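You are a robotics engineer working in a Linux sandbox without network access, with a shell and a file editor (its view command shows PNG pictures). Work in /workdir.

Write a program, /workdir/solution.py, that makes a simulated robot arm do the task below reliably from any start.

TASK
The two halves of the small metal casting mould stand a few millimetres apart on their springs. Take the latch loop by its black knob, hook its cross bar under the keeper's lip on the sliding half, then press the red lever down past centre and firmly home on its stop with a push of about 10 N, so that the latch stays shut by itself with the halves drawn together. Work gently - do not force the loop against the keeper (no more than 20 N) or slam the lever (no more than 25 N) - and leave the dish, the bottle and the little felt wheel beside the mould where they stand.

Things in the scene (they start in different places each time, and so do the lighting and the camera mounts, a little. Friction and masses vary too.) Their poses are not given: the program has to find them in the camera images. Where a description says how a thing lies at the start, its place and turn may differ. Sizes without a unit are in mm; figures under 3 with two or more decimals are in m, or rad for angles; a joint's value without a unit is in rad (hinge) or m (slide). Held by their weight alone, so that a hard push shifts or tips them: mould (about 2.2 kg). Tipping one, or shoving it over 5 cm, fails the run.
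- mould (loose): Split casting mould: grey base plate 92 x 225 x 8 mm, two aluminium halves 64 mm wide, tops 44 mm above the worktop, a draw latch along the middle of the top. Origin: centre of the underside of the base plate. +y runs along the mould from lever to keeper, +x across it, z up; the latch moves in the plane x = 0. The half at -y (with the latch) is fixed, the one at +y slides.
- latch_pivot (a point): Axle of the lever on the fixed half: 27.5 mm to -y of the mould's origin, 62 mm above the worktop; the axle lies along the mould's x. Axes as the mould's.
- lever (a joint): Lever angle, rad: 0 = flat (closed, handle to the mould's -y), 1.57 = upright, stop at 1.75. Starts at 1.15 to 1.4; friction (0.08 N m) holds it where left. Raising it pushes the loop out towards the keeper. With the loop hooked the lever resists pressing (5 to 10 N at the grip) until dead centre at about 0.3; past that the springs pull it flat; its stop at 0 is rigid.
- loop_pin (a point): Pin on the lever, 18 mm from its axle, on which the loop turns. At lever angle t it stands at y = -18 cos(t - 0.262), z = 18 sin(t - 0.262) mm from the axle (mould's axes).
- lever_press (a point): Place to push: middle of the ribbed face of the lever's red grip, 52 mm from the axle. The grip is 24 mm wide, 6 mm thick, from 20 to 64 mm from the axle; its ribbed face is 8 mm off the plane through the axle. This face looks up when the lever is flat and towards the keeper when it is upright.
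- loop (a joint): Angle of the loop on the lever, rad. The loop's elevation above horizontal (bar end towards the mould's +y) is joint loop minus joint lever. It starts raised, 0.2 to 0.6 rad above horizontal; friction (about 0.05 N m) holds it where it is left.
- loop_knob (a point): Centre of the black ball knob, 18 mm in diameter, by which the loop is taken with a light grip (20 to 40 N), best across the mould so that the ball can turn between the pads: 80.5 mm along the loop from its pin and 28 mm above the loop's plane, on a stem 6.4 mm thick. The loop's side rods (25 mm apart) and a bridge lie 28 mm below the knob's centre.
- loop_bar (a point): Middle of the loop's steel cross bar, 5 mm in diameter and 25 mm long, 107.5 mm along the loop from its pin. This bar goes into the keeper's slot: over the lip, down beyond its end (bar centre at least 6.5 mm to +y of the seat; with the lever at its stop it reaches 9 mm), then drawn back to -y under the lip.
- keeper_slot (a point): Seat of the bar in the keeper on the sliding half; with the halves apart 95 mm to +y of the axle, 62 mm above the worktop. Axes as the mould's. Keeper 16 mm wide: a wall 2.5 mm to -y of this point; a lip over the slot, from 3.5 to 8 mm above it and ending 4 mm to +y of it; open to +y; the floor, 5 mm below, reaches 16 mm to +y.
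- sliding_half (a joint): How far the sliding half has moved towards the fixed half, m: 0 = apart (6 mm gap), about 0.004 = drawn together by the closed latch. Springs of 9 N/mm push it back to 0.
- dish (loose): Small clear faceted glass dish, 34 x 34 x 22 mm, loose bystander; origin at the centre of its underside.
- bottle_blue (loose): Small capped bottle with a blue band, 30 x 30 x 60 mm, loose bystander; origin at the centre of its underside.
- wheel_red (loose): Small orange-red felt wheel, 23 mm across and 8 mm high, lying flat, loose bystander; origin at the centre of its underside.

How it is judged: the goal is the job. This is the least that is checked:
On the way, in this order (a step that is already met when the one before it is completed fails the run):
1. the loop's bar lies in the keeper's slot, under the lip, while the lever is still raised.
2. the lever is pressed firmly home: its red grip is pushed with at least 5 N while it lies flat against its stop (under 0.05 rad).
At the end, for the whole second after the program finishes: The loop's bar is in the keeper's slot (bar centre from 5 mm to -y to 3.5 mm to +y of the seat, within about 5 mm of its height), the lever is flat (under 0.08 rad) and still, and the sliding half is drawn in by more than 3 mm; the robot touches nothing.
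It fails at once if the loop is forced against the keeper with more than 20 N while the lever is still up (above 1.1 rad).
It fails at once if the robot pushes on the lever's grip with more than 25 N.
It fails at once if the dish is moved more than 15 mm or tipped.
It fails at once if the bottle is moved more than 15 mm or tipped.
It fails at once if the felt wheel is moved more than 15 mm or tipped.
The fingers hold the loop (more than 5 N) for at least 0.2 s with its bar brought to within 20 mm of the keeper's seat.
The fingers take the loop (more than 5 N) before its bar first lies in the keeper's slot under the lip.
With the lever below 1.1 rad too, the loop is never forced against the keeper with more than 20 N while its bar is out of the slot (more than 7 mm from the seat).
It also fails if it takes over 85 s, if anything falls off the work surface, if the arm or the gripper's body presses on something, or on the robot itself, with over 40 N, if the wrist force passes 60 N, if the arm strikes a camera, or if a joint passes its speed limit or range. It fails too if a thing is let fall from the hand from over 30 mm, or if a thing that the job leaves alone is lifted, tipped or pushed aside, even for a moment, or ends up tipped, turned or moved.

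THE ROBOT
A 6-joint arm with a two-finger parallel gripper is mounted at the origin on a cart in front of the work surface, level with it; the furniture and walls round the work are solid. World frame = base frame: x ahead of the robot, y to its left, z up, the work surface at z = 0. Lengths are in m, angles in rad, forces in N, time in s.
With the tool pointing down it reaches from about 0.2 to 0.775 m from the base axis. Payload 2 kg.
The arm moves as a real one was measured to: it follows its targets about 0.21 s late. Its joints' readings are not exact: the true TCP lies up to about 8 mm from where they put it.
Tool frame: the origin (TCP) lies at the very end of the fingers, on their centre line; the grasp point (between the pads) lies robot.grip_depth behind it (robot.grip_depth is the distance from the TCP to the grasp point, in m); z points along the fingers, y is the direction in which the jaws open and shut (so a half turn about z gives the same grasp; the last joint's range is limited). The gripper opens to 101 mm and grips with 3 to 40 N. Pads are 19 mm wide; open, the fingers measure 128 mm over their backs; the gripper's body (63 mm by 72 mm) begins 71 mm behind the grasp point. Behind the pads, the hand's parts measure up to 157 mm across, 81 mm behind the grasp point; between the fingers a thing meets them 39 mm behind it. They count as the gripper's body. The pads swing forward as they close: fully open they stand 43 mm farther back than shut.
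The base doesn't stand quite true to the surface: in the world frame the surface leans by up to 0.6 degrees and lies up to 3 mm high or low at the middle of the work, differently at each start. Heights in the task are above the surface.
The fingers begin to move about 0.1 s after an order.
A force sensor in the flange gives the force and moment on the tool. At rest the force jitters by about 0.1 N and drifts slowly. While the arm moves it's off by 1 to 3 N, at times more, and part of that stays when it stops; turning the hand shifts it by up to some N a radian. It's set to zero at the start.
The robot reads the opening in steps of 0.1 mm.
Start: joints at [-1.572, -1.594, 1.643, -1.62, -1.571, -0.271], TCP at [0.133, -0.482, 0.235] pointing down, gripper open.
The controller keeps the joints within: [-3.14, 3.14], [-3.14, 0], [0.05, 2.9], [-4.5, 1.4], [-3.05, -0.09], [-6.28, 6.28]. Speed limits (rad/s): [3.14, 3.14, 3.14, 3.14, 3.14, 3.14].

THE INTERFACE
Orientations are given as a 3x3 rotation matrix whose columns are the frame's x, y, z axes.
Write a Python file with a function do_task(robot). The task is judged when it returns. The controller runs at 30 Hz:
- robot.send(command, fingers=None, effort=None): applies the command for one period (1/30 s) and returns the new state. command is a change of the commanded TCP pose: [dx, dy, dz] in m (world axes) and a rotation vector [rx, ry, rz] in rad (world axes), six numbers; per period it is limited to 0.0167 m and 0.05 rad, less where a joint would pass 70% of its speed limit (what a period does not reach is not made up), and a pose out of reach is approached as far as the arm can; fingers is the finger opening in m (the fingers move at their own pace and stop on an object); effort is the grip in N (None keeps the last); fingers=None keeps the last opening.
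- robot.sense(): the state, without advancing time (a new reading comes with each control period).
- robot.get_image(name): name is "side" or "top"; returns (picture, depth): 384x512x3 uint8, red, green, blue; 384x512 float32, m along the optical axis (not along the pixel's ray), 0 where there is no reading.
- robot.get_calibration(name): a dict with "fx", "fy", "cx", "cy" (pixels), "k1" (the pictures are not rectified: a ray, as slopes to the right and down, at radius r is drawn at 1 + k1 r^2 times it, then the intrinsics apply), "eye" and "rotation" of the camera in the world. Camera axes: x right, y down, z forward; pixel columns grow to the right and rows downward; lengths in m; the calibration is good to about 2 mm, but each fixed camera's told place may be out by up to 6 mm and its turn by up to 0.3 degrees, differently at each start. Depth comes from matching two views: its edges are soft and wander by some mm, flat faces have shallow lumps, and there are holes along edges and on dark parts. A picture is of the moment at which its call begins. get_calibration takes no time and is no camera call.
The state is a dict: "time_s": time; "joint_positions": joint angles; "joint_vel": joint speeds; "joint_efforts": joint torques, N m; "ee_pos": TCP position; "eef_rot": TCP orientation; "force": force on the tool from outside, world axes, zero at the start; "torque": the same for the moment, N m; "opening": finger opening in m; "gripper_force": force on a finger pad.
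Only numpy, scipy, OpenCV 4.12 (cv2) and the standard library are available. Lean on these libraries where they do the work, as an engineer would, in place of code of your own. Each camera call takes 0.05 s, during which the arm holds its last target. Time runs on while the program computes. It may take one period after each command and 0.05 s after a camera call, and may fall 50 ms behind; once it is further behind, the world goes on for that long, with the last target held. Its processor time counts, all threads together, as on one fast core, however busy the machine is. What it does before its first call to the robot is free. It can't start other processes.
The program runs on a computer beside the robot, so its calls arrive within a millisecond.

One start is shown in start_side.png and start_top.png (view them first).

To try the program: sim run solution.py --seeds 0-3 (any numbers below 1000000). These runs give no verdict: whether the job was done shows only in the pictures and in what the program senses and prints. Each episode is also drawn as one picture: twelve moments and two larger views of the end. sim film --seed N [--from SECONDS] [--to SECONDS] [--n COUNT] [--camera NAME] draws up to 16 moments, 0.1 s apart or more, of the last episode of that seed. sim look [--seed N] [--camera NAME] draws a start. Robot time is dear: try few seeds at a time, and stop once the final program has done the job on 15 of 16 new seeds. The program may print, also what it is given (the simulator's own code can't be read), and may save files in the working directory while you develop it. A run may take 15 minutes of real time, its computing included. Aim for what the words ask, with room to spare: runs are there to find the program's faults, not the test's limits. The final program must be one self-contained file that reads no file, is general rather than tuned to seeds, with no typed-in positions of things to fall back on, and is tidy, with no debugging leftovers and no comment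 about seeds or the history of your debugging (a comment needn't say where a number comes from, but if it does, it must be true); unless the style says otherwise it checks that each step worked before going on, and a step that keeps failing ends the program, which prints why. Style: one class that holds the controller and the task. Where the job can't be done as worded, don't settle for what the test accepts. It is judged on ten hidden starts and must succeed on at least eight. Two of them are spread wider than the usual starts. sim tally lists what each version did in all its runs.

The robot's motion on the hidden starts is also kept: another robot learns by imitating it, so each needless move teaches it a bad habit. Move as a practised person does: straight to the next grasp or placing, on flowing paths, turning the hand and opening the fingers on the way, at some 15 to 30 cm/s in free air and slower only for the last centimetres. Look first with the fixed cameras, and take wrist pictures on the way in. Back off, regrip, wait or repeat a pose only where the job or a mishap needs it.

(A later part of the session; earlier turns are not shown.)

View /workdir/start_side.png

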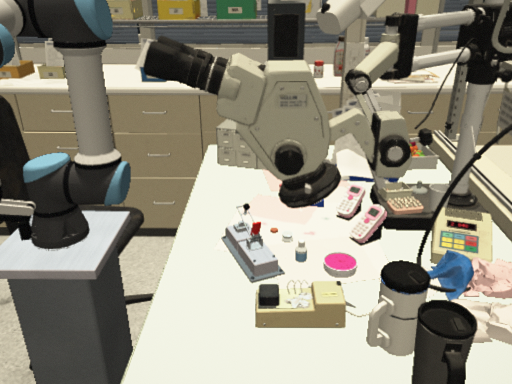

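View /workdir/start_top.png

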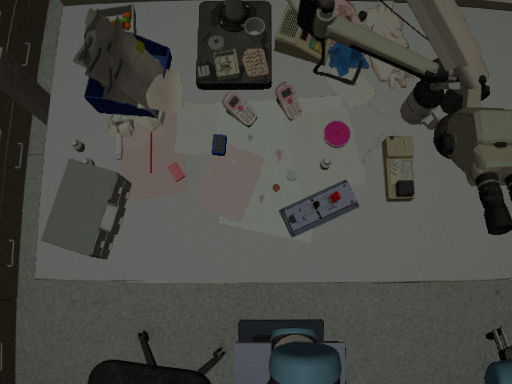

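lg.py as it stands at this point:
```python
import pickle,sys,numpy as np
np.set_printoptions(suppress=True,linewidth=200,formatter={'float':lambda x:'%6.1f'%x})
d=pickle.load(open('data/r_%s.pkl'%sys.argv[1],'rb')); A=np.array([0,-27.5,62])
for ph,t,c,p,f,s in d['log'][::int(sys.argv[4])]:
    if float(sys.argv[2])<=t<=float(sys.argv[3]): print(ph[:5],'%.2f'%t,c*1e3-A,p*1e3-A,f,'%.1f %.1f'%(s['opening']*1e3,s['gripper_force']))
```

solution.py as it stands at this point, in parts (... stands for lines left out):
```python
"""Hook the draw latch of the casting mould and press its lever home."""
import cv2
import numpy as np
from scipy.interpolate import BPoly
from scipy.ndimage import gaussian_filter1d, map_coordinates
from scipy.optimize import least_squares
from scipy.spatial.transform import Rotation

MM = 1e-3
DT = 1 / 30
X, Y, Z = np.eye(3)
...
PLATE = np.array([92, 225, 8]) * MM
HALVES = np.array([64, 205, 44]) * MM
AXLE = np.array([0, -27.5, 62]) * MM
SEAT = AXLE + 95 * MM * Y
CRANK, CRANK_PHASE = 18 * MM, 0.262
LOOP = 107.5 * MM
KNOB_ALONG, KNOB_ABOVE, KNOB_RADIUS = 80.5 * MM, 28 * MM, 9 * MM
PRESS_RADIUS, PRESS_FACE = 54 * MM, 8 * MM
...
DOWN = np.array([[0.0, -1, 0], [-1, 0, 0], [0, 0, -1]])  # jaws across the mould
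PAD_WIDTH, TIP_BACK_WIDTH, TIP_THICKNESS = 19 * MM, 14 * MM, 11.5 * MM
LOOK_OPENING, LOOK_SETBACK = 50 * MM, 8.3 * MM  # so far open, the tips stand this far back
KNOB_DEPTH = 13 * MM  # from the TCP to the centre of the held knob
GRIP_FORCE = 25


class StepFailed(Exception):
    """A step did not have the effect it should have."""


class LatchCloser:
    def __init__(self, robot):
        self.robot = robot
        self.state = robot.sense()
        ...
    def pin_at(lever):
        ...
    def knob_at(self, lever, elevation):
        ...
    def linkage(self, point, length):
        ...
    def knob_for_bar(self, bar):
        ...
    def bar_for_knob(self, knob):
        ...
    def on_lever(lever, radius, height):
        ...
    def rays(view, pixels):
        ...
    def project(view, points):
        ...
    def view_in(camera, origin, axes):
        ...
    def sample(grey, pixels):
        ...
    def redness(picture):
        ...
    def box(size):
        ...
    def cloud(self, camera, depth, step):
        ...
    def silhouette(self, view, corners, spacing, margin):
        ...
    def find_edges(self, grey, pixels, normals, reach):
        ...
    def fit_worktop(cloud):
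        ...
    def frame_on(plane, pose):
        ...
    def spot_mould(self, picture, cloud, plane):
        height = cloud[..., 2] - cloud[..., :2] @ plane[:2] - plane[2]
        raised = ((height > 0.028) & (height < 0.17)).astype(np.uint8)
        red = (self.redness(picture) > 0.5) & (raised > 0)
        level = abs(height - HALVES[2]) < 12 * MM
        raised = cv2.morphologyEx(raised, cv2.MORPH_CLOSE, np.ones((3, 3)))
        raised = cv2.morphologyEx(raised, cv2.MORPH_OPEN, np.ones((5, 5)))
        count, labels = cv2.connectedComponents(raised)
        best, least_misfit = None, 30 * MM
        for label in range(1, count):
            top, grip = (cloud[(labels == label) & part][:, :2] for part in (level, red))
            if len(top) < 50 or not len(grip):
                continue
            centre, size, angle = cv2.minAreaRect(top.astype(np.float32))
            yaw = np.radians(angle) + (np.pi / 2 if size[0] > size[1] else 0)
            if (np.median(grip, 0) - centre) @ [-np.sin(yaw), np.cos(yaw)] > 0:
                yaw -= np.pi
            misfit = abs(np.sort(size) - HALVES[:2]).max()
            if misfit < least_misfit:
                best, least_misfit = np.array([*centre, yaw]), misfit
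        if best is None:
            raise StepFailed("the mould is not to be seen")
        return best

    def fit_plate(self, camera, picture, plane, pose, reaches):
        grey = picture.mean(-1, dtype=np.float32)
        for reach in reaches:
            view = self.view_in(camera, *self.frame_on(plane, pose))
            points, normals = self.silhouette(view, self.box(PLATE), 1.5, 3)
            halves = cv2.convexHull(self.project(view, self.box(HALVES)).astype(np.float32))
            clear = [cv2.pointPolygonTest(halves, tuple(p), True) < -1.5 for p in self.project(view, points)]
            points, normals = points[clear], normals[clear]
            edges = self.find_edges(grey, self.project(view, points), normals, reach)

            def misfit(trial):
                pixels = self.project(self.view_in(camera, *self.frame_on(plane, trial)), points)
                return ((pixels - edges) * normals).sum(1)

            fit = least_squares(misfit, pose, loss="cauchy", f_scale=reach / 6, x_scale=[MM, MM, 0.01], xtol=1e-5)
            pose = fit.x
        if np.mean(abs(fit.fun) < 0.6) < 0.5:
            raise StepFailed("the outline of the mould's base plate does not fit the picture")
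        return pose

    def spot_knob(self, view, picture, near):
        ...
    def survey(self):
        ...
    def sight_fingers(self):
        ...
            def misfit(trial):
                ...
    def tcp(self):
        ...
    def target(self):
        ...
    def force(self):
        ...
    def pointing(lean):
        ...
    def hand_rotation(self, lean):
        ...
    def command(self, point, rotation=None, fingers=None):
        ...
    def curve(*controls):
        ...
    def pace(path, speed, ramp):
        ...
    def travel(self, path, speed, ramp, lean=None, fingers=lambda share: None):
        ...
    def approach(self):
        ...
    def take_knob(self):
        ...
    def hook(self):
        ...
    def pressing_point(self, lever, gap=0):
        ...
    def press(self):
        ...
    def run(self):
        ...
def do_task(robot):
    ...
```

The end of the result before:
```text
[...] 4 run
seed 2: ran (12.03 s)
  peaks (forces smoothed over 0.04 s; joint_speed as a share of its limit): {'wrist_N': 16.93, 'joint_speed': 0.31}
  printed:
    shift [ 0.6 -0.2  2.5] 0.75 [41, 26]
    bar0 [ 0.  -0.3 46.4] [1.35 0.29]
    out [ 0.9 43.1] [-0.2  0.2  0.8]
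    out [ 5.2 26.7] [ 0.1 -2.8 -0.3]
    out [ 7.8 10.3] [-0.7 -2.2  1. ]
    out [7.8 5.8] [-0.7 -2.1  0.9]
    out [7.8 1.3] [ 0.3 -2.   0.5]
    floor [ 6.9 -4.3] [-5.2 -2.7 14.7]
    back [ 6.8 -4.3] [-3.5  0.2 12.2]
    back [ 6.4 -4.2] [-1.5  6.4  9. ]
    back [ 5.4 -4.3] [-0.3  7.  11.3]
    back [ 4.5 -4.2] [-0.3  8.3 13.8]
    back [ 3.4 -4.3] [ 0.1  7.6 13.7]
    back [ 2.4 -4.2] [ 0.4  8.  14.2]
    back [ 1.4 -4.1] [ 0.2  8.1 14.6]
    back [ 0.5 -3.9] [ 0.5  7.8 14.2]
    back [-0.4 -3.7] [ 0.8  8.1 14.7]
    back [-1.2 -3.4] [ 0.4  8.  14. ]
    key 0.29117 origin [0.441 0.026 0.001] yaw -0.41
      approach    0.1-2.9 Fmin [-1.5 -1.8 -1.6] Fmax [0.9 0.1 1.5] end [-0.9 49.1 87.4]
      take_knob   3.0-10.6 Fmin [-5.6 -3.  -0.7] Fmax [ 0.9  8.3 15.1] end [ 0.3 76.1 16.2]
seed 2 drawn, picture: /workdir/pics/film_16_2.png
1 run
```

```bash
cd /workdir; cat > an.py <<'E'
import pickle,sys,numpy as np,cv2
from solution import *
L=LatchCloser.__new__(LatchCloser)
def lever(view,im,o=np.zeros(3),R=np.eye(3)):
    v=L.view_in(view,o,R); c=np.round(L.project(v,AXLE+.02*Z)).astype(int)-32
    I=im[c[1]:c[1]+64,c[0]:c[0]+64].astype(float); red=L.redness(I)
    n,lab,st,_=cv2.connectedComponentsWithStats((red>.45).astype(np.uint8)); m=cv2.dilate((lab==1+st[1:,4].argmax()).astype(np.uint8),np.ones((3,3)))
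    d=(I[...,0]-I[...,1]); w=np.clip((d/np.percentile(d[red>.6],30)-.2)/.7,0,1)*m; yy,xx=np.mgrid[:64,:64]; cen=np.array([(w*xx).sum(),(w*yy).sum()])/w.sum()+c
    T=np.arange(-.1,1.9,.01); E=[]
    for t in T:
        P=np.array([L.on_lever(t,r,h)+x*X for r in(.02,.064) for h in(.002,.008) for x in(-.012,.012)])
        M=cv2.moments(cv2.convexHull(L.project(v,P).astype(np.float32))); E.append(np.hypot(M['m10']/M['m00']-cen[0],M['m01']/M['m00']-cen[1]))
    return round(T[np.argmin(E)],2),round(min(E),2)
if __name__=='__main__':
  for k in sys.argv[1:]:
    d=pickle.load(open('data/r_%s.pkl'%k,'rb')); v=d['views']['side']; out=[]
    for im in (d['imgs'][1][2][0],d['end'][0]):
        p=L.fit_plate(v,im,np.zeros(3),np.zeros(3),(7,3,2)); out.append((p,lever(v,im,*L.frame_on(np.zeros(3),p-(out[0][0] if out else p)))))
    print(k,'slide mm/mrad',((out[1][0]-out[0][0])*1e3).round(1),'lever top',lever(d['views']['top'],d['imgs'][0][2][0]),'side',out[0][1],'end',out[1][1])
E
python3 an.py 0.29490 0.31744 0.28293 0.30066 0.29117
```

```text
0.29490 slide mm/mrad [-0.2 -7.9  2.3] lever top (np.float64(1.24), np.float64(0.09)) side (np.float64(1.24), np.float64(0.13)) end (np.float64(1.59), np.float64(0.18))
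0.31744 slide mm/mrad [ 0.1 -9.8  1.8] lever top (np.float64(1.38), np.float64(0.06)) side (np.float64(1.43), np.float64(0.8)) end (np.float64(1.61), np.float64(0.52))
0.28293 slide mm/mrad [  0.7 -11.7  -9.7] lever top (np.float64(1.23), np.float64(0.07)) side (np.float64(1.26), np.float64(0.3)) end (np.float64(1.69), np.float64(0.48))
0.30066 slide mm/mrad [-0.1 -9.8 -0.7] lever top (np.float64(1.13), np.float64(0.22)) side (np.float64(1.17), np.float64(0.15)) end (np.float64(1.68), np.float64(0.16))
0.29117 slide mm/mrad [ 0.3 -9.5 -1. ] lever top (np.float64(1.4), np.float64(0.07)) side (np.float64(1.39), np.float64(0.35)) end (np.float64(1.63), np.float64(0.26))
```

```bash
cd /workdir; cp solution.py v1.py; cat > solution.py <<'E'
"""Hook the draw latch of the casting mould and press its lever home.

Points and forces are in the mould's frame unless they are said to be in the world's.
"""
import cv2
import numpy as np
from scipy.interpolate import BPoly
from scipy.ndimage import map_coordinates
from scipy.optimize import least_squares
from scipy.spatial.transform import Rotation

MM = 1e-3
DT = 1 / 30
X, Y, Z = np.eye(3)

# The mould.
PLATE = np.array([92, 225, 8]) * MM
HALVES = np.array([64, 205, 44]) * MM
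AXLE = np.array([0, -27.5, 62]) * MM
SEAT = AXLE + 95 * MM * Y
CRANK, CRANK_PHASE = 18 * MM, 0.262
LOOP = 107.5 * MM
KNOB_ALONG, KNOB_ABOVE, KNOB_RADIUS = 80.5 * MM, 28 * MM, 9 * MM
GRIP_SPAN, GRIP_FACES, GRIP_WIDTH = (20 * MM, 64 * MM), (2 * MM, 8 * MM), 24 * MM

# The hand.
DOWN = np.array([[0.0, -1, 0], [-1, 0, 0], [0, 0, -1]])  # pointing down, jaws across the mould
PAD_WIDTH, TIP_BACK_WIDTH, TIP_THICKNESS = 19 * MM, 14 * MM, 11.5 * MM
LOOK_OPENING, LOOK_SETBACK = 50 * MM, 8.3 * MM  # opened so far, the tips stand this far behind the TCP
CLEAR_OPENING = 32 * MM
KNOB_DEPTH = 13 * MM  # from the TCP back to the centre of the held knob

# The job.
ENTRY = SEAT + np.array([0, 7.5, 12]) * MM  # the bar starts down past the lip's end from here
GRIP_FORCE, DRAW_FORCE, HOME_FORCE = 25, 3.3, 10
ATTEMPTS = 3


class StepFailed(Exception):
    """A step did not have the effect it should have."""


class LatchCloser:
    """Finds the latch with the fixed cameras, then hooks and closes it by feel."""

    def __init__(self, robot):
        self.robot = robot
        self.state = robot.sense()
        self.start_pos = self.state["ee_pos"].copy()  # world
        self.target_pos, self.target_rot = self.start_pos, self.state["eef_rot"].copy()  # world
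        self.origin, self.axes = np.zeros(3), np.eye(3)  # the mould's frame in the world
        self.force_zero = np.zeros(3)  # world
        self.views = {}  # the cameras' calibrations in the mould's frame
        self.lever = self.elevation = None  # the latch's angles
        self.lean = 0.0  # of the hand, from upright towards the lever
        self.hold = np.zeros(3)  # from the held knob to the TCP

    # ---- Latch geometry

    @staticmethod
    def on_lever(lever, radius, height=0):
        c, s = np.cos(lever), np.sin(lever)
        return AXLE + radius * (s * Z - c * Y) + height * (s * Y + c * Z)

    def on_loop(self, lever, elevation, along, above=0):
        c, s = np.cos(elevation), np.sin(elevation)
        return self.on_lever(lever - CRANK_PHASE, CRANK) + along * (c * Y + s * Z) + above * (c * Z - s * Y)

    def knob_at(self, lever, elevation):
        return self.on_loop(lever, elevation, KNOB_ALONG, KNOB_ABOVE)

    def grip_corners(self, lever):
        return np.array([self.on_lever(lever, radius, height) + side * GRIP_WIDTH * X
                         for radius in GRIP_SPAN for height in GRIP_FACES for side in (-0.5, 0.5)])

    def angles_for(self, point, along, above=0):
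        """Lever angle and loop elevation that bring a given place on the loop to a point."""
        _, y, z = point - AXLE
        reach = np.hypot(y, z)
        cosine = (reach**2 + CRANK**2 - along**2 - above**2) / (2 * reach * CRANK)
        crank = np.pi - np.arctan2(z, y) - np.arccos(np.clip(cosine, -1, 1))
        _, y, z = point - self.on_lever(crank, CRANK)
        return crank + CRANK_PHASE, np.arctan2(z, y) - np.arctan2(above, along)

    def held_angles(self):
        return self.angles_for(self.tcp() - self.hold, KNOB_ALONG, KNOB_ABOVE)

    def held_bar(self):
        """Place of the bar relative to its seat, while the knob is held."""
        return self.on_loop(*self.held_angles(), LOOP) - SEAT

    # ---- Pictures

    @staticmethod
    def project(view, points):
        local = (points - view["eye"]) @ view["rotation"]
        slope = local[..., :2] / local[..., 2:]
        drawn = slope * (1 + view["k1"] * (slope**2).sum(-1, keepdims=True))
        return drawn * [view["fx"], view["fy"]] + [view["cx"], view["cy"]]

    @staticmethod
    def cloud(view, depth, step):
        rows, columns = np.mgrid[:depth.shape[0]:step, :depth.shape[1]:step]
        slope = drawn = np.dstack([(columns - view["cx"]) / view["fx"], (rows - view["cy"]) / view["fy"]])
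        for _ in range(5):
            slope = drawn / (1 + view["k1"] * (slope**2).sum(-1, keepdims=True))
        rays = np.dstack([slope, np.ones(rows.shape)]) @ view["rotation"].T
        return view["eye"] + rays * depth[::step, ::step, None]

    @staticmethod
    def view_in(view, origin, axes):
        return dict(view, eye=(view["eye"] - origin) @ axes, rotation=axes.T @ view["rotation"])

    @staticmethod
    def sample(image, pixels):
        return map_coordinates(image, [pixels[..., 1], pixels[..., 0]], order=1)

    @staticmethod
    def is_red(picture):
        red, green, blue = cv2.split(picture.astype(np.float32))
        return red > 2 * np.maximum(green, blue) + 10

    @staticmethod
    def box(size):
        return np.array([[x, y, z] for x in (-0.5, 0.5) for y in (-0.5, 0.5) for z in (0, 1)]) * size

    def in_sight(self, view, points):
        """Which points have nothing standing well in front of them."""
        depth = (points - view["eye"]) @ view["rotation"][:, 2]
        return self.sample(view["nearest"], self.project(view, points)) > depth - 0.12

    def silhouette(self, view, corners, spacing):
        """Points along the outline of a convex solid, and the outward normals there in the picture."""
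        pixels = self.project(view, corners)
        ring = cv2.convexHull(pixels.astype(np.float32), returnPoints=False)[:, 0]
        points, normals = [], []
        for a, b in zip(ring, np.roll(ring, -1)):
            du, dv = pixels[b] - pixels[a]
            length = np.hypot(du, dv)
            for share in np.linspace(0, 1, int(length / spacing) + 1)[1:-1]:
                points.append(corners[a] + share * (corners[b] - corners[a]))
                normals.append([dv / length, -du / length])
        points, normals = np.array(points), np.array(normals)
        seen = self.in_sight(view, points)
        return points[seen], normals[seen]

    def find_edges(self, image, pixels, normals, reach):
        """Where the image rises most steeply along each normal, within `reach` pixels."""
        tried = pixels[:, None] + normals[:, None] * np.arange(-reach, reach + 0.05, 0.1)[:, None]
        step = 0.7 * normals[:, None]
        rise = self.sample(image, tried + step) - self.sample(image, tried - step)
        return tried[np.arange(len(tried)), rise.argmax(1)]

    def edge_misfit(self, view, points, edges, normals):
        return ((self.project(view, points) - edges) * normals).sum(1)

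    # ---- Finding the mould, the latch and the fingers

    @staticmethod
    def fit_worktop(cloud):
        """The worktop's plane z = a x + b y + c in the world."""
        points = cloud.reshape(-1, 3)
        points = points[(abs(points[:, 2]) < 0.025) & (np.hypot(points[:, 0], points[:, 1]) < 0.8)]
        for _ in range(5):
            terms = np.c_[points[:, :2], np.ones(len(points))]
            plane = np.linalg.lstsq(terms, points[:, 2], rcond=None)[0]
            error = points[:, 2] - terms @ plane
            points = points[abs(error) < 2.5 * error.std()]
        return plane

    @staticmethod
    def frame_on(plane, pose):
        x, y, yaw = pose
        turn = Rotation.from_rotvec([plane[1], -plane[0], 0]) * Rotation.from_rotvec(yaw * Z)
        return np.array([x, y, plane @ [x, y, 1]]), turn.as_matrix()

    def spot_mould(self, picture, cloud, plane):
        """Rough world (x, y, yaw) of the raised block that has the mould's size and a red part."""
        height = cloud[..., 2] - cloud[..., :2] @ plane[:2] - plane[2]
        raised = (height > 0.028) & (height < 0.17)
        red, level = self.is_red(picture) & raised, abs(height - HALVES[2]) < 12 * MM
        raised = cv2.morphologyEx(raised.astype(np.uint8), cv2.MORPH_CLOSE, np.ones((3, 3)))
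        count, labels = cv2.connectedComponents(cv2.morphologyEx(raised, cv2.MORPH_OPEN, np.ones((5, 5))))
        best, least_misfit = None, 30 * MM
        for label in range(1, count):
            top, grip = (cloud[(labels == label) & part][:, :2] for part in (level, red))
            if len(top) < 50 or not len(grip):
                continue
            centre, size, angle = cv2.minAreaRect(top.astype(np.float32))
            yaw = np.radians(angle) + (np.pi / 2 if size[0] > size[1] else 0)
            if (np.median(grip, 0) - centre) @ [-np.sin(yaw), np.cos(yaw)] > 0:
                yaw -= np.pi
            misfit = abs(np.sort(size) - HALVES[:2]).max()
            if misfit < least_misfit:
                best, least_misfit = np.array([*centre, yaw]), misfit
        if best is None:
            raise StepFailed("the mould is not to be seen")
        return best

    def fit_plate(self, camera, picture, plane, pose, reaches):
        """Refine the mould's world (x, y, yaw) on the dark outline of its base plate."""
        grey = picture.mean(-1, dtype=np.float32)

        def view_for(trial):
            return self.view_in(camera, *self.frame_on(plane, trial))

        for reach in reaches:
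            view = view_for(pose)
            points, normals = self.silhouette(view, self.box(PLATE), 2)
            halves = cv2.convexHull(self.project(view, self.box(HALVES)).astype(np.float32))
            clear = [cv2.pointPolygonTest(halves, tuple(p), True) < -1.5 for p in self.project(view, points)]
            points, normals = points[clear], normals[clear]
            edges = self.find_edges(grey, self.project(view, points), normals, reach)
            fit = least_squares(lambda trial: np.r_[self.edge_misfit(view_for(trial), points, edges, normals),
                                                    (trial - pose) * [30, 30, 10]],
                                pose, loss="cauchy", f_scale=reach / 6, x_scale=[MM, MM, 0.01], ftol=1e-4)
            pose = fit.x
        if np.mean(abs(fit.fun) < 0.6) < 0.5:
            raise StepFailed("the outline of the mould's base plate does not fit the picture")
        return pose

    def spot_lever(self, view, picture):
        """Rough lever angle, from the middle of the red patch next to the axle."""
        angles = np.arange(0, 1.8, 0.03)
        middles = self.project(view, self.on_lever(angles[:, None], np.mean(GRIP_SPAN), np.mean(GRIP_FACES)))
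        _, _, stats, centres = cv2.connectedComponentsWithStats(self.is_red(picture).astype(np.uint8))
        patches = centres[1:][stats[1:, cv2.CC_STAT_AREA] >= 8]
        distance = np.linalg.norm(middles[:, None] - patches, axis=2).min(1, initial=np.inf)
        if distance.min() > 3:
            raise StepFailed("the red lever is not to be seen")
        return angles[distance.argmin()]

    def spot_knob(self, view, picture, places):
        """Pixel at the centre of the black disc nearest to one of `places`, or None."""
        grey = picture[..., 0].astype(np.float32)
        radius = KNOB_RADIUS * view["fx"] / np.linalg.norm(places[0] - view["eye"])
        pixels = self.project(view, places)
        darkest = self.sample(cv2.GaussianBlur(grey, (0, 0), radius / 2), pixels).argmin()
        if not self.in_sight(view, places)[darkest]:
            return None
        centre = pixels[darkest]
        patch = np.round(centre).astype(int) + np.mgrid[-10:11, -10:11].reshape(2, -1).T
        grey = grey[patch[:, 1], patch[:, 0]]
        for _ in range(5):
            distance = np.linalg.norm(patch - centre, axis=1)
            dark = np.median(grey[distance < radius - 1])
            around = np.percentile(grey[(distance > radius + 1) & (distance < radius + 2.5)], 30)
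            if around < 1.5 * dark + 5:
                return None
            weight = np.clip((0.8 - (grey - dark) / (around - dark)) / 0.6, 0, 1)
            weight *= np.clip(radius + 1.2 - distance, 0, 1)
            centre = weight @ patch / weight.sum()
        return centre if 0.65 < weight.sum() / (np.pi * radius**2) < 1.3 else None

    def fit_latch(self, pictures):
        """Fit the latch's angles to the red grip and the knob, and true up each view on them."""
        lever = self.spot_lever(self.views["top"], pictures["top"])
        elevations = np.arange(-0.2, 1.0, 0.02)
        places = self.knob_at(lever, elevations[:, None])
        knobs = {"top": self.spot_knob(self.views["top"], pictures["top"], places)}
        if knobs["top"] is None:
            raise StepFailed("the black knob is not to be seen")
        best = np.linalg.norm(self.project(self.views["top"], places) - knobs["top"], axis=1).argmin()
        knobs["side"] = self.spot_knob(self.views["side"], pictures["side"], places[max(best - 3, 0):best + 4])
        outlines = {}
        for name, view in self.views.items():
            points, normals = self.silhouette(view, self.grip_corners(lever), 1)
            bare = np.linalg.norm((points - AXLE)[:, 1:], axis=1) > 34 * MM  # steel covers the grip's root
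            not_red = pictures[name][..., 1].astype(np.float32) - pictures[name][..., 0]
            edges = self.find_edges(not_red, self.project(view, points[bare]), normals[bare], 2)
            outlines[name] = points[bare], edges, normals[bare]

        def shifted(trial):
            return {name: dict(view, cx=view["cx"] + du, cy=view["cy"] + dv)
                    for (name, view), (du, dv) in zip(self.views.items(), trial[2:].reshape(2, 2))}

        def misfit(trial):
            turn = Rotation.from_rotvec((lever - trial[0]) * X).as_matrix()
            errors = [trial[2:] * [2, 2, 0.7, 0.7]]
            for name, view in shifted(trial).items():
                points, edges, normals = outlines[name]
                errors.append(0.6 * self.edge_misfit(view, AXLE + (points - AXLE) @ turn.T, edges, normals))
                if knobs[name] is not None:
                    errors.append(2.5 * (self.project(view, self.knob_at(*trial[:2])) - knobs[name]))
            return np.concatenate(errors)

        fit = least_squares(misfit, [lever, elevations[best], 0, 0, 0, 0], loss="soft_l1", f_scale=0.5, ftol=1e-4)
        self.lever, self.elevation = fit.x[:2]
        self.views = shifted(fit.x)
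        print("latch", fit.x.round(2), round(fit.cost, 2), knobs["side"] is not None)  # DBG

    def survey(self):
        """Find the mould in each camera on its own, so that the cameras' mounting errors drop out."""
        shots = {name: self.robot.get_image(name) for name in ("top", "side")}
        pose, frames = None, {}
        for name, step, reaches in (("top", 2, (3, 2)), ("side", 4, (7, 3, 2))):
            picture, depth = shots[name]
            nearest = cv2.erode(cv2.medianBlur(np.where(depth > 0, depth, np.float32(9)), 3), np.ones((7, 7)))
            camera = dict(self.robot.get_calibration(name), nearest=nearest)
            cloud = self.cloud(camera, depth, step)
            plane = self.fit_worktop(cloud)
            if pose is None:
                pose = self.spot_mould(picture[::step, ::step], cloud, plane)
            pose = self.fit_plate(camera, picture, plane, pose, reaches)
            frames[name] = self.frame_on(plane, pose)
            self.views[name] = self.view_in(camera, *frames[name])
        self.origin, self.axes = frames["top"]
        self.fit_latch({name: picture for name, (picture, _) in shots.items()})

    def photograph_fingers(self, name, length):
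        """A picture, and the outline of the fingers' last `length` where the joints put them."""
        self.state = self.robot.sense()
        grey = self.robot.get_image(name)[0][..., 1].astype(np.float32)
        grey = np.minimum(grey / (0.6 * np.percentile(grey[::4, ::4], 80)), 1)
        view, turn = self.views[name], self.axes.T @ self.state["eef_rot"]
        tip = np.array([[side * width, self.state["opening"] / 2 + out, -LOOK_SETBACK - back]
                        for width, out in ((PAD_WIDTH, 0), (TIP_BACK_WIDTH, TIP_THICKNESS))
                        for side in (-0.5, 0.5) for back in (0, 30 * MM)])
        outlines = [self.silhouette(view, self.tcp() + (tip * [1, jaw, 1]) @ turn.T, 0.8) for jaw in (-1, 1)]
        points, normals = map(np.vstack, zip(*outlines))
        keep = (self.tcp() - points) @ turn[:, 2] < LOOK_SETBACK + length
        if keep.sum() < 8:
            raise StepFailed(f"the fingertips are hidden from the {name} camera")
        return view, grey, points[keep], normals[keep]

    def sight_fingers(self):
        """See where the black fingertips really are, and take the arm's error into the mould's frame."""
        sights = [self.photograph_fingers("side", 18 * MM), self.photograph_fingers("top", 10 * MM)]
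        shifts = np.mgrid[-18:19:3, -18:19:3, -18:19:3].reshape(3, -1).T * MM
        score = -2000 * (shifts**2).sum(1)
        for view, grey, points, normals in sights:
            moved = self.project(view, points[0] + shifts) - self.project(view, points[0])
            pixels = self.project(view, points) + moved[:, None]
            outside, inside = self.sample(grey, pixels + normals), self.sample(grey, pixels - normals)
            score += (np.minimum(outside, 0.6) - inside).sum(1)
        shift = shifts[score.argmax()]
        for reach in (2, 1.5):
            found = [(view, points, self.find_edges(grey, self.project(view, points + shift), normals, reach), normals)
                     for view, grey, points, normals in sights]
            fit = least_squares(lambda trial: np.concatenate([self.edge_misfit(view, points + trial, edges, normals)
                                                              for view, points, edges, normals in found]),
                                shift, loss="cauchy", f_scale=0.4, x_scale=MM, ftol=1e-4)
            shift = fit.x
        print("shift", (shift / MM).round(1), np.mean(abs(fit.fun) < 0.6).round(2), [len(s[2]) for s in sights])  # DBG
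        if np.mean(abs(fit.fun) < 0.6) < 0.45:
            raise StepFailed("the outline of the fingertips does not fit the pictures")
        self.origin = self.origin - self.axes @ shift

    # ---- Moving

    def local(self, world_point):
        return (world_point - self.origin) @ self.axes

    def tcp(self):
        return self.local(self.state["ee_pos"])

    def target(self):
        return self.local(self.target_pos)

    def force(self):
        return (self.state["force"] - self.force_zero) @ self.axes

    def pointing(self):
        return np.sin(self.lean) * Y - np.cos(self.lean) * Z

    def command(self, point, rotation=None, fingers=None):
        """Send the TCP's target for one period; `rotation` is in the world."""
        position = self.origin + self.axes @ point
        rotation = self.target_rot if rotation is None else rotation
        turn = Rotation.from_matrix(rotation @ self.target_rot.T).as_rotvec()
        self.state = self.robot.send(np.r_[position - self.target_pos, turn], fingers, GRIP_FORCE)
        self.target_pos, self.target_rot = position, rotation

    def tare(self, step=0, fingers=None):
        """Zero the force over three periods in which the hand touches nothing."""
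        readings = []
        for _ in range(3):
            self.command(self.target() + step, fingers=fingers)
            readings.append(self.state["force"])
        self.force_zero = np.mean(readings, 0)

    @staticmethod
    def curve(*controls):
        """Points along a Bezier curve."""
        return BPoly(np.array(controls)[:, None], [0, 1])(np.linspace(0, 1, 60))

    @staticmethod
    def pace(path, speed, ramp):
        """Yield (point, share done) for each period along a path, easing in and out over `ramp` seconds."""
        along = np.r_[0, np.linalg.norm(np.diff(path, axis=0), axis=1).cumsum()]
        cruise = np.ones(int(along[-1] / (speed * DT)) + 1)
        speeds = np.convolve(cruise, np.hanning(round(ramp / DT) + 2)[1:-1])
        for share in speeds.cumsum() / speeds.sum():
            yield np.array([np.interp(share * along[-1], along, axis) for axis in path.T]), share

    def travel(self, path, speed, ramp, fingers=None, after=0):
        """Follow a path in free air, turning to `self.lean`; the fingers move once the share `after` is done."""
        start = self.target_rot
        end = self.axes @ Rotation.from_rotvec(self.lean * X).as_matrix() @ DOWN
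        turn = Rotation.from_matrix(end @ start.T).as_rotvec()
        for point, share in self.pace(path, speed, ramp):
            rotation = Rotation.from_rotvec(share * turn).as_matrix() @ start
            self.command(point, rotation, fingers if share > after else None)

    # ---- The job

    def approach(self):
        """Come to just above the knob, with the hand leaning so that both cameras see the fingertips."""
        knob = self.knob_at(self.lever, self.elevation)
        _, y, z = knob - self.views["top"]["eye"]
        self.lean = 0.33 + np.arctan2(y, -z)
        start, base = self.target(), self.local(np.zeros(3))
        aside = np.sign(base[0]) * X
        hovers = knob - 25 * MM * self.pointing() + np.arange(0, 80, 5)[:, None] * MM * aside
        hover = hovers[self.in_sight(self.views["side"], hovers + 15 * MM * (aside + Z)).argmax()]
        # Bowing in towards the base keeps the wrist away from what hangs over the worktop.
        middle = (start + hover) / 2
        middle += 0.2 * np.linalg.norm(hover - start) * (base - middle) * [1, 1, 0]
        self.travel(self.curve(start, middle, hover - 60 * MM * self.pointing(), hover), 0.29, 0.6, LOOK_OPENING)
        for _ in range(3):
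            self.command(hover)
        self.sight_fingers()

    def take_knob(self):
        knob = self.knob_at(self.lever, self.elevation)
        self.hold = KNOB_DEPTH * self.pointing()
        path = self.curve(self.target(), knob - 2 * self.hold, knob - self.hold, knob + self.hold)
        self.travel(path, 0.1, 0.3, CLEAR_OPENING, after=0.6)
        for _ in range(3):
            self.command(path[-1])
        self.tare(fingers=0)
        gripped = 0
        for _ in range(30):
            self.command(self.target() + 0.02 * MM * self.force()[0] * X)
            gripped += self.holds_knob()
            if gripped == 3:
                return
        raise StepFailed("the fingers missed the knob")

    def holds_knob(self):
        return self.state["gripper_force"] > GRIP_FORCE / 2 and 13 * MM < self.state["opening"] < 20 * MM

    def swing_out(self, bar):
        """Carry the bar to a point, raising the lever through the loop.

        The mould slides more easily than the two hinges turn against each other,
        so the loop is raised on its pin, if it must be, before the lever moves.
        """
        (lever, elevation), end = self.held_angles(), self.angles_for(bar, LOOP)
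        raised = lever, max(elevation, sum(end) - lever)
        angles = np.vstack([np.linspace((lever, elevation), raised, 5), np.linspace(raised, end, 30)])
        path = self.knob_at(angles[:, :1], angles[:, 1:]) + self.hold
        for point, share in self.pace(path, 0.06, 0.35):
            self.command(point + (self.target()[0] + 0.015 * MM * self.force()[0]) * X)
            if np.linalg.norm(self.force()) > 12 or not self.holds_knob():
                raise StepFailed("the loop caught or slipped on its way to the keeper")

    def stroke(self, up, height, draw=DRAW_FORCE):
        """Move the bar up or down to `height`, drawing it lightly back; its place if it touches first.

        Going up, the loop and the lever turn as one about the axle; going down, the loop turns on its pin.
        """
        sign = 1 if up else -1
        for _ in range(120):
            pivot = AXLE if up else self.on_loop(*self.held_angles(), 0)
            way = sign * np.cross(X, self.tcp() - self.hold - pivot)
            way /= np.linalg.norm(way)
            force, bar = self.force(), self.held_bar()
            if np.linalg.norm(force) > 16 or not self.holds_knob():
                break
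            if -force @ way > 3.5:
                self.command(self.target() - ((self.target() - self.tcp()) @ way) * way)
                return bar
            if sign * (bar[2] - height) > 0:
                return None
            self.command(self.target() + 9 * MM * DT * way + 0.015 * MM * (force - draw * Y) * [1, 1, 0])
        raise StepFailed("the loop jammed or slipped at the keeper")

    def hook(self):
        self.swing_out(ENTRY)
        b = self.stroke(False, -8 * MM, 1.5)
        print("floor", (b / MM).round(1), self.force().round(1))  # DBG
        for _ in range(5):
            a = self.stroke(True, b[2] + 7 * MM); fa = self.force()
            b = self.stroke(False, -8 * MM)
            print("  lip", a if a is None else (a / MM).round(1), fa.round(1), "floor", (b / MM).round(1), self.force().round(1), round(self.state["time_s"], 2))  # DBG
        self.lever, self.elevation = self.held_angles()
        print("lever", self.lever)  # DBG

    def pressing_point(self, lever, gap=0):
        """TCP for the near edge of the shut fingertips to lie on the grip's ribbed face.

        The edge creeps towards the axle as the lever falls, so its friction bears the mould down, not along.
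        """
        return self.on_lever(lever, (54 + 2 * lever) * MM, GRIP_FACES[1] + gap) + PAD_WIDTH / 2 * Y

    def let_go(self):
        for _ in range(15):
            self.command(self.target(), fingers=CLEAR_OPENING)
            if self.state["opening"] > 2 * KNOB_RADIUS:
                return
        raise StepFailed("the fingers do not open")

    def fold_lever(self):
        self.let_go()
        start, ready = self.target(), self.pressing_point(self.lever, 9 * MM)
        self.lean = 0
        self.travel(self.curve(start, start + 35 * MM * Z, ready + 30 * MM * Y + 5 * MM * Z, ready), 0.15, 0.4, 0, 0.6)
        self.robot.get_image("side")  # DBG
        self.tare()
        arc = np.vstack([ready, self.pressing_point(np.linspace(self.lever, 0.1, 40)[:, None])])
        for point, _ in self.pace(arc, 0.05, 0.3):
            self.command(point)

    def press_home(self):
        creep = -3 * MM * DT * Z
        for _ in range(150):
            self.command(self.target() + creep)
            if self.tcp()[2] < AXLE[2] + 13 * MM and self.force()[2] > 4:
                break
        self.command(self.target() + (self.tcp()[2] - 0.5 * MM - self.target()[2]) * Z)
        for _ in range(30):
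            self.command(self.target() + 0.005 * MM * (self.force()[2] - HOME_FORCE) * Z)

    def withdraw(self):
        self.travel(self.curve(self.target(), self.target() + 0.05 * Z), 0.15, 0.3)

    def run(self):
        self.survey()
        self.approach()
        self.take_knob()
        self.hook()
        self.fold_lever()
        self.press_home()
        self.withdraw()


def do_task(robot):
    LatchCloser(robot).run()
E
sed -i 's/from solution/from v1/' an.py
cat solution.py wrap.txt > dev.py; sim run dev.py --seeds 1-2; python3 lg.py 0.29117 4 20 2; python3 an.py 0.29117 0.31892
```

```text
seed 1: ran (19.96 s, 0.09 s of it while the program computed)
  peaks (forces smoothed over 0.04 s; joint_speed as a share of its limit): {'wrist_N': 13.17, 'joint_speed': 0.22}
  printed:
    latch [ 1.19  0.48 -0.14 -0.08  0.    1.26] 2.54 True
    shift [-4.8  7.1 -3. ] 0.83 [17, 24]
    floor [ 0.   5.4 -0.9] [-1.6  0.7  9.1]
      lip [0.  5.3 4. ] [ 1.6  4.1 -3.8] floor [ 0.   4.5 -0.9] [-2.3  1.9  9.8] 8.39
      lip [0.  4.4 3.3] [ 1.5  3.1 -6.3] floor [ 0.   3.6 -0.9] [-2.3  1.9 10. ] 9.62
      lip [0.  3.6 3.2] [ 1.6  2.4 -7.9] floor [ 0.   2.7 -0.9] [-3.2  1.9 11.6] 10.86
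      lip [0.  2.7 3.3] [ 1.4  2.3 -8.3] floor [ 0.   1.8 -0.8] [-3.5  1.6 12. ] 12.09
      lip [0.  1.8 3.3] [ 1.2  2.7 -7.8] floor [ 0.   0.9 -0.7] [-3.4  1.7 12.1] 13.32
    lever 1.211383517726448
    key 0.31892 origin [0.559 0.064 0.   ] yaw 0.45
      approach    0.2-3.3 Fmin [-1.1 -1.6 -2. ] Fmax [2.3 1.2 1.4] end [ -2.1  39.8 103.3]
      take_knob   3.5-4.5 Fmin [-0.3 -0.8 -1.8] Fmax [4.4 1.8 2.7] end [ 0.4 50.9 64.4]
      hook        4.6-13.3 Fmin [-4.  -3.1 -9.6] Fmax [ 2.4  4.3 14. ] end [-0.3 76.5 18.1]
      fold_lever  13.4-16.3 Fmin [-4.2 -2.9 -1.4] Fmax [ 0.8  2.2 14.6] end [  0.1 -42.5  17.6]
      press_home  16.3-18.0 Fmin [-3.4 -0.8 -0.1] Fmax [0.2 2.3 9.6] end [  0.2 -43.7  12. ]
      withdraw    18.0-18.6 Fmin [-3.3 -1.2 -1.1] Fmax [0.5 2.3 9.5] end [  0.2 -43.8  50.2]
seed 2: stopped at 8.02 s: the program stopped with an error, or used up its computing time (8.02 s, 0.1 s of it while the program computed)
  peaks (forces smoothed over 0.04 s; joint_speed as a share of its limit): {'wrist_N': 15.92, 'joint_speed': 0.3}
  printed:
    Traceback (most recent call last):
      File "/workdir/dev.py", line 560, in do_task
        try: t.run()
             ~~~~~^^
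      File "/workdir/dev.py", line 532, in run
        self.hook()
        ~~~~~~~~~^^
      File "/workdir/dev.py", line 555, in g
        def g(*a,**k): r.phase=n; return f(*a,**k)
                                         ~^^^^^^^^
      File "/workdir/dev.py", line 484, in hook
        a = self.stroke(True, b[2] + 7 * MM); fa = self.force()
      File "/workdir/dev.py", line 477, in stroke
        raise StepFailed("the loop jammed or slipped at the keeper")
    program.StepFailed: the loop jammed or slipped at the keeper
    latch [ 1.41  0.31 -0.05 -0.25  0.17  0.74] 2.16 True
    shift [ 0.2 -0.4  4. ] 0.77 [41, 24]
    floor [ 0.   5.3 -1.9] [-2.8 -2.2 10.2]
      lip [0.  5.1 2.6] [ 0.6  3.  -3.8] floor [ 0.   4.2 -2. ] [-4.5 -2.4 14.1] 7.93
    key 0.29117 origin [ 0.441  0.026 -0.   ] yaw -0.41
      approach    0.2-3.1 Fmin [-1.4 -1.8 -1.7] Fmax [0.9 0.  1.4] end [-0.4 49.1 93.2]
      take_knob   3.2-4.3 Fmin [-1.  -2.  -0.7] Fmax [0.3 0.6 1.5] end [ 0.  65.6 55.5]
      hook        4.3-8.0 Fmin [-5.6 -3.5 -3.8] Fmax [ 1.3  4.2 17.5] end [ 0.  82.2 17.9]
seed 1 drawn, picture: /workdir/pics/film_18_1.png
seed 2 drawn, picture: /workdir/pics/film_18_2.png
2 run
take_ 4.00 [   0.0   65.6   55.3] [  -0.0   64.6   57.8] [  -0.2   -0.9   -0.3] 32.0 0.0
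take_ 4.07 [   0.0   65.6   55.3] [  -0.0   65.0   56.6] [   0.3   -1.4   -0.5] 32.0 0.0
take_ 4.13 [   0.0   65.6   55.3] [  -0.0   65.3   56.0] [  -0.3   -0.1    0.4] 24.8 0.0
take_ 4.20 [  -0.0   65.6   55.3] [  -0.0   65.4   55.7] [  -0.1    0.5    1.3] 16.6 10.2
take_ 4.27 [  -0.0   65.6   55.3] [   0.0   65.5   55.6] [  -0.1    0.6    1.4] 15.8 22.0
hook 4.33 [  -0.0   65.6   55.5] [   0.0   65.6   55.5] [  -0.1    0.6    1.6] 15.8 22.0
hook 4.40 [  -0.0   65.9   55.2] [   0.0   65.6   55.5] [  -0.2    0.6    1.1] 15.8 22.0
hook 4.47 [  -0.0   66.9   53.9] [   0.0   65.6   55.4] [  -0.3    0.3    1.2] 15.8 22.0
hook 4.53 [  -0.0   68.8   51.7] [   0.0   65.9   55.1] [  -0.6   -0.3    1.3] 15.8 22.0
hook 4.60 [  -0.1   71.0   48.7] [   0.1   66.6   54.3] [  -0.3   -1.0    0.8] 15.8 22.0
hook 4.67 [  -0.1   73.2   45.5] [   0.0   67.7   52.6] [  -0.3   -1.9    0.4] 15.8 22.0
hook 4.73 [  -0.1   75.3   42.2] [   0.0   69.3   50.5] [   0.0   -2.0    0.7] 15.8 22.0
hook 4.80 [  -0.1   77.2   38.9] [  -0.0   71.1   47.8] [  -0.4   -2.1    0.3] 15.8 22.0
hook 4.87 [  -0.1   78.9   35.4] [  -0.0   73.0   44.9] [  -0.7   -2.5    0.5] 15.8 22.0
hook 4.93 [  -0.1   80.3   32.3] [  -0.0   75.0   41.8] [  -1.0   -2.6    0.5] 15.8 22.0
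hook 5.00 [  -0.2   81.2   30.2] [  -0.0   76.8   38.6] [  -1.1   -2.3   -0.3] 15.8 22.0
hook 5.07 [  -0.2   81.5   29.3] [  -0.1   78.3   35.5] [  -0.8   -2.7    0.2] 15.8 22.1
hook 5.13 [  -0.2   81.6   29.2] [  -0.0   79.5   33.2] [  -0.2   -2.7    0.4] 15.8 22.1
hook 5.20 [  -0.2   81.7   28.6] [  -0.0   80.3   31.5] [  -0.0   -2.1    0.3] 15.8 22.1
hook 5.27 [  -0.2   81.7   28.0] [  -0.0   80.8   30.4] [   0.3   -2.3    0.8] 15.8 22.1
hook 5.33 [  -0.2   81.8   27.5] [  -0.0   81.1   29.5] [   0.0   -2.2    0.8] 15.8 22.1
hook 5.40 [  -0.2   81.9   26.9] [  -0.1   81.3   28.8] [  -0.3   -2.0    1.2] 15.8 22.1
hook 5.47 [  -0.2   81.9   26.3] [  -0.0   81.5   28.2] [  -0.1   -1.7    1.3] 15.8 22.1
hook 5.53 [  -0.2   82.0   25.7] [  -0.0   81.6   27.6] [  -0.3   -1.3    1.5] 15.8 22.1
hook 5.60 [  -0.2   82.1   25.2] [  -0.1   81.7   27.0] [  -0.2   -0.7    1.6] 15.8 22.1
hook 5.67 [  -0.2   82.2   24.6] [  -0.1   81.9   26.4] [   0.1   -0.7    1.8] 15.8 22.1
hook 5.73 [  -0.2   82.3   24.0] [  -0.1   82.0   25.9] [   0.1   -0.2    2.4] 15.8 22.1
hook 5.80 [  -0.2   82.3   23.4] [  -0.0   82.1   25.3] [   0.1    0.0    2.7] 15.8 22.1
hook 5.87 [  -0.2   82.4   22.8] [  -0.0   82.2   24.8] [  -0.1    0.1    2.9] 15.8 22.1
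hook 5.93 [  -0.2   82.5   22.2] [  -0.0   82.3   24.2] [  -0.3    0.4    3.0] 15.8 22.1
hook 6.00 [  -0.2   82.7   21.7] [  -0.0   82.5   23.7] [  -0.2    1.0    3.1] 15.8 22.2
hook 6.07 [  -0.2   82.8   21.1] [  -0.1   82.6   23.1] [  -0.2    1.4    2.7] 15.8 22.1
hook 6.13 [  -0.2   82.9   20.5] [  -0.1   82.7   22.5] [   0.4    1.6    1.3] 15.8 22.0
hook 6.20 [  -0.2   83.0   19.9] [  -0.1   82.8   21.8] [   0.8    1.7    1.5] 15.8 22.0
hook 6.27 [  -0.2   83.1   19.3] [  -0.1   82.9   21.3] [   0.8    1.0    1.9] 15.8 22.0
hook 6.33 [  -0.2   83.2   18.7] [  -0.1   83.0   20.7] [   0.7    1.0    1.5] 15.8 22.0
hook 6.40 [  -0.2   83.3   18.1] [  -0.1   83.1   20.1] [   0.1    0.6    1.7] 15.8 22.0
hook 6.47 [  -0.2   83.4   17.5] [  -0.0   83.2   19.5] [   0.1    0.9    1.8] 15.8 22.0
hook 6.53 [  -0.2   83.5   16.9] [  -0.0   83.3   18.9] [   0.6    0.8    1.7] 15.8 22.0
hook 6.60 [  -0.2   83.6   16.4] [  -0.0   83.4   18.3] [  -0.8   -0.6    4.4] 15.8 22.4
hook 6.67 [  -0.2   83.1   18.6] [   0.2   83.5   18.0] [  -4.3   -3.5   13.8] 15.8 23.2
hook 6.73 [  -0.3   82.7   19.1] [   0.2   83.4   18.1] [  -2.3   -1.4    8.2] 15.8 22.7
hook 6.80 [  -0.4   82.3   19.7] [  -0.0   83.3   18.4] [   0.2    2.1    0.7] 15.8 21.9
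hook 6.87 [  -0.3   82.1   20.2] [  -0.1   83.1   18.8] [   1.0    2.5    1.0] 15.8 21.9
hook 6.93 [  -0.3   81.8   20.8] [  -0.1   82.9   19.4] [   1.0    2.8    1.1] 15.8 21.9
hook 7.00 [  -0.3   81.6   21.4] [  -0.2   82.7   19.9] [   1.0    3.2    0.8] 15.8 21.9
hook 7.07 [  -0.3   81.4   21.9] [  -0.1   82.4   20.5] [   1.0    3.0    0.8] 15.8 21.9
hook 7.13 [  -0.2   81.1   22.5] [  -0.1   82.2   21.1] [   0.9    3.2    0.8] 15.8 21.9
hook 7.20 [  -0.2   80.9   23.0] [  -0.2   81.9   21.6] [   1.3    4.2   -1.5] 15.8 21.9
hook 7.27 [  -0.2   81.5   21.7] [  -0.3   81.6   21.9] [   0.6    3.0   -3.8] 15.8 22.1
hook 7.33 [  -0.2   81.6   21.1] [  -0.3   81.4   22.2] [   0.3    3.2   -3.8] 15.8 22.1
hook 7.40 [  -0.2   81.7   20.5] [  -0.3   81.5   22.0] [  -0.6    1.7   -0.4] 15.8 22.4
hook 7.47 [  -0.2   81.8   19.9] [  -0.3   81.6   21.6] [  -0.8    1.4    0.1] 15.8 22.5
hook 7.53 [  -0.2   81.9   19.3] [  -0.2   81.7   21.1] [  -0.8    0.7    1.5] 15.8 22.6
hook 7.60 [  -0.2   81.9   18.7] [  -0.2   81.8   20.5] [  -1.2    0.9    1.5] 15.8 22.6
hook 7.67 [  -0.3   81.9   18.1] [  -0.2   81.9   20.0] [  -1.0    1.1    1.4] 15.8 22.6
hook 7.73 [  -0.3   82.0   17.6] [  -0.2   82.0   19.4] [  -0.8    1.2    1.3] 15.8 22.6
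hook 7.80 [  -0.3   82.0   17.0] [  -0.2   82.0   18.9] [  -0.9    1.5    1.6] 15.8 22.6
hook 7.87 [  -0.4   82.1   16.4] [  -0.3   82.1   18.3] [  -1.3    1.5    3.2] 15.8 22.8
hook 7.93 [  -0.4   81.8   18.1] [  -0.1   82.2   18.0] [  -4.5   -2.4   14.1] 15.8 23.8
0.29117 slide mm/mrad [-0.1 -0.5  0.8] lever top (np.float64(1.4), np.float64(0.19)) side (np.float64(1.44), np.float64(0.74)) end (np.float64(1.51), np.float64(0.79))
0.31892 slide mm/mrad [-0.9 -2.2 11.3] lever top (np.float64(1.16), np.float64(0.14)) side (np.float64(1.25), np.float64(0.9)) end (np.float64(0.05), np.float64(0.12))
```

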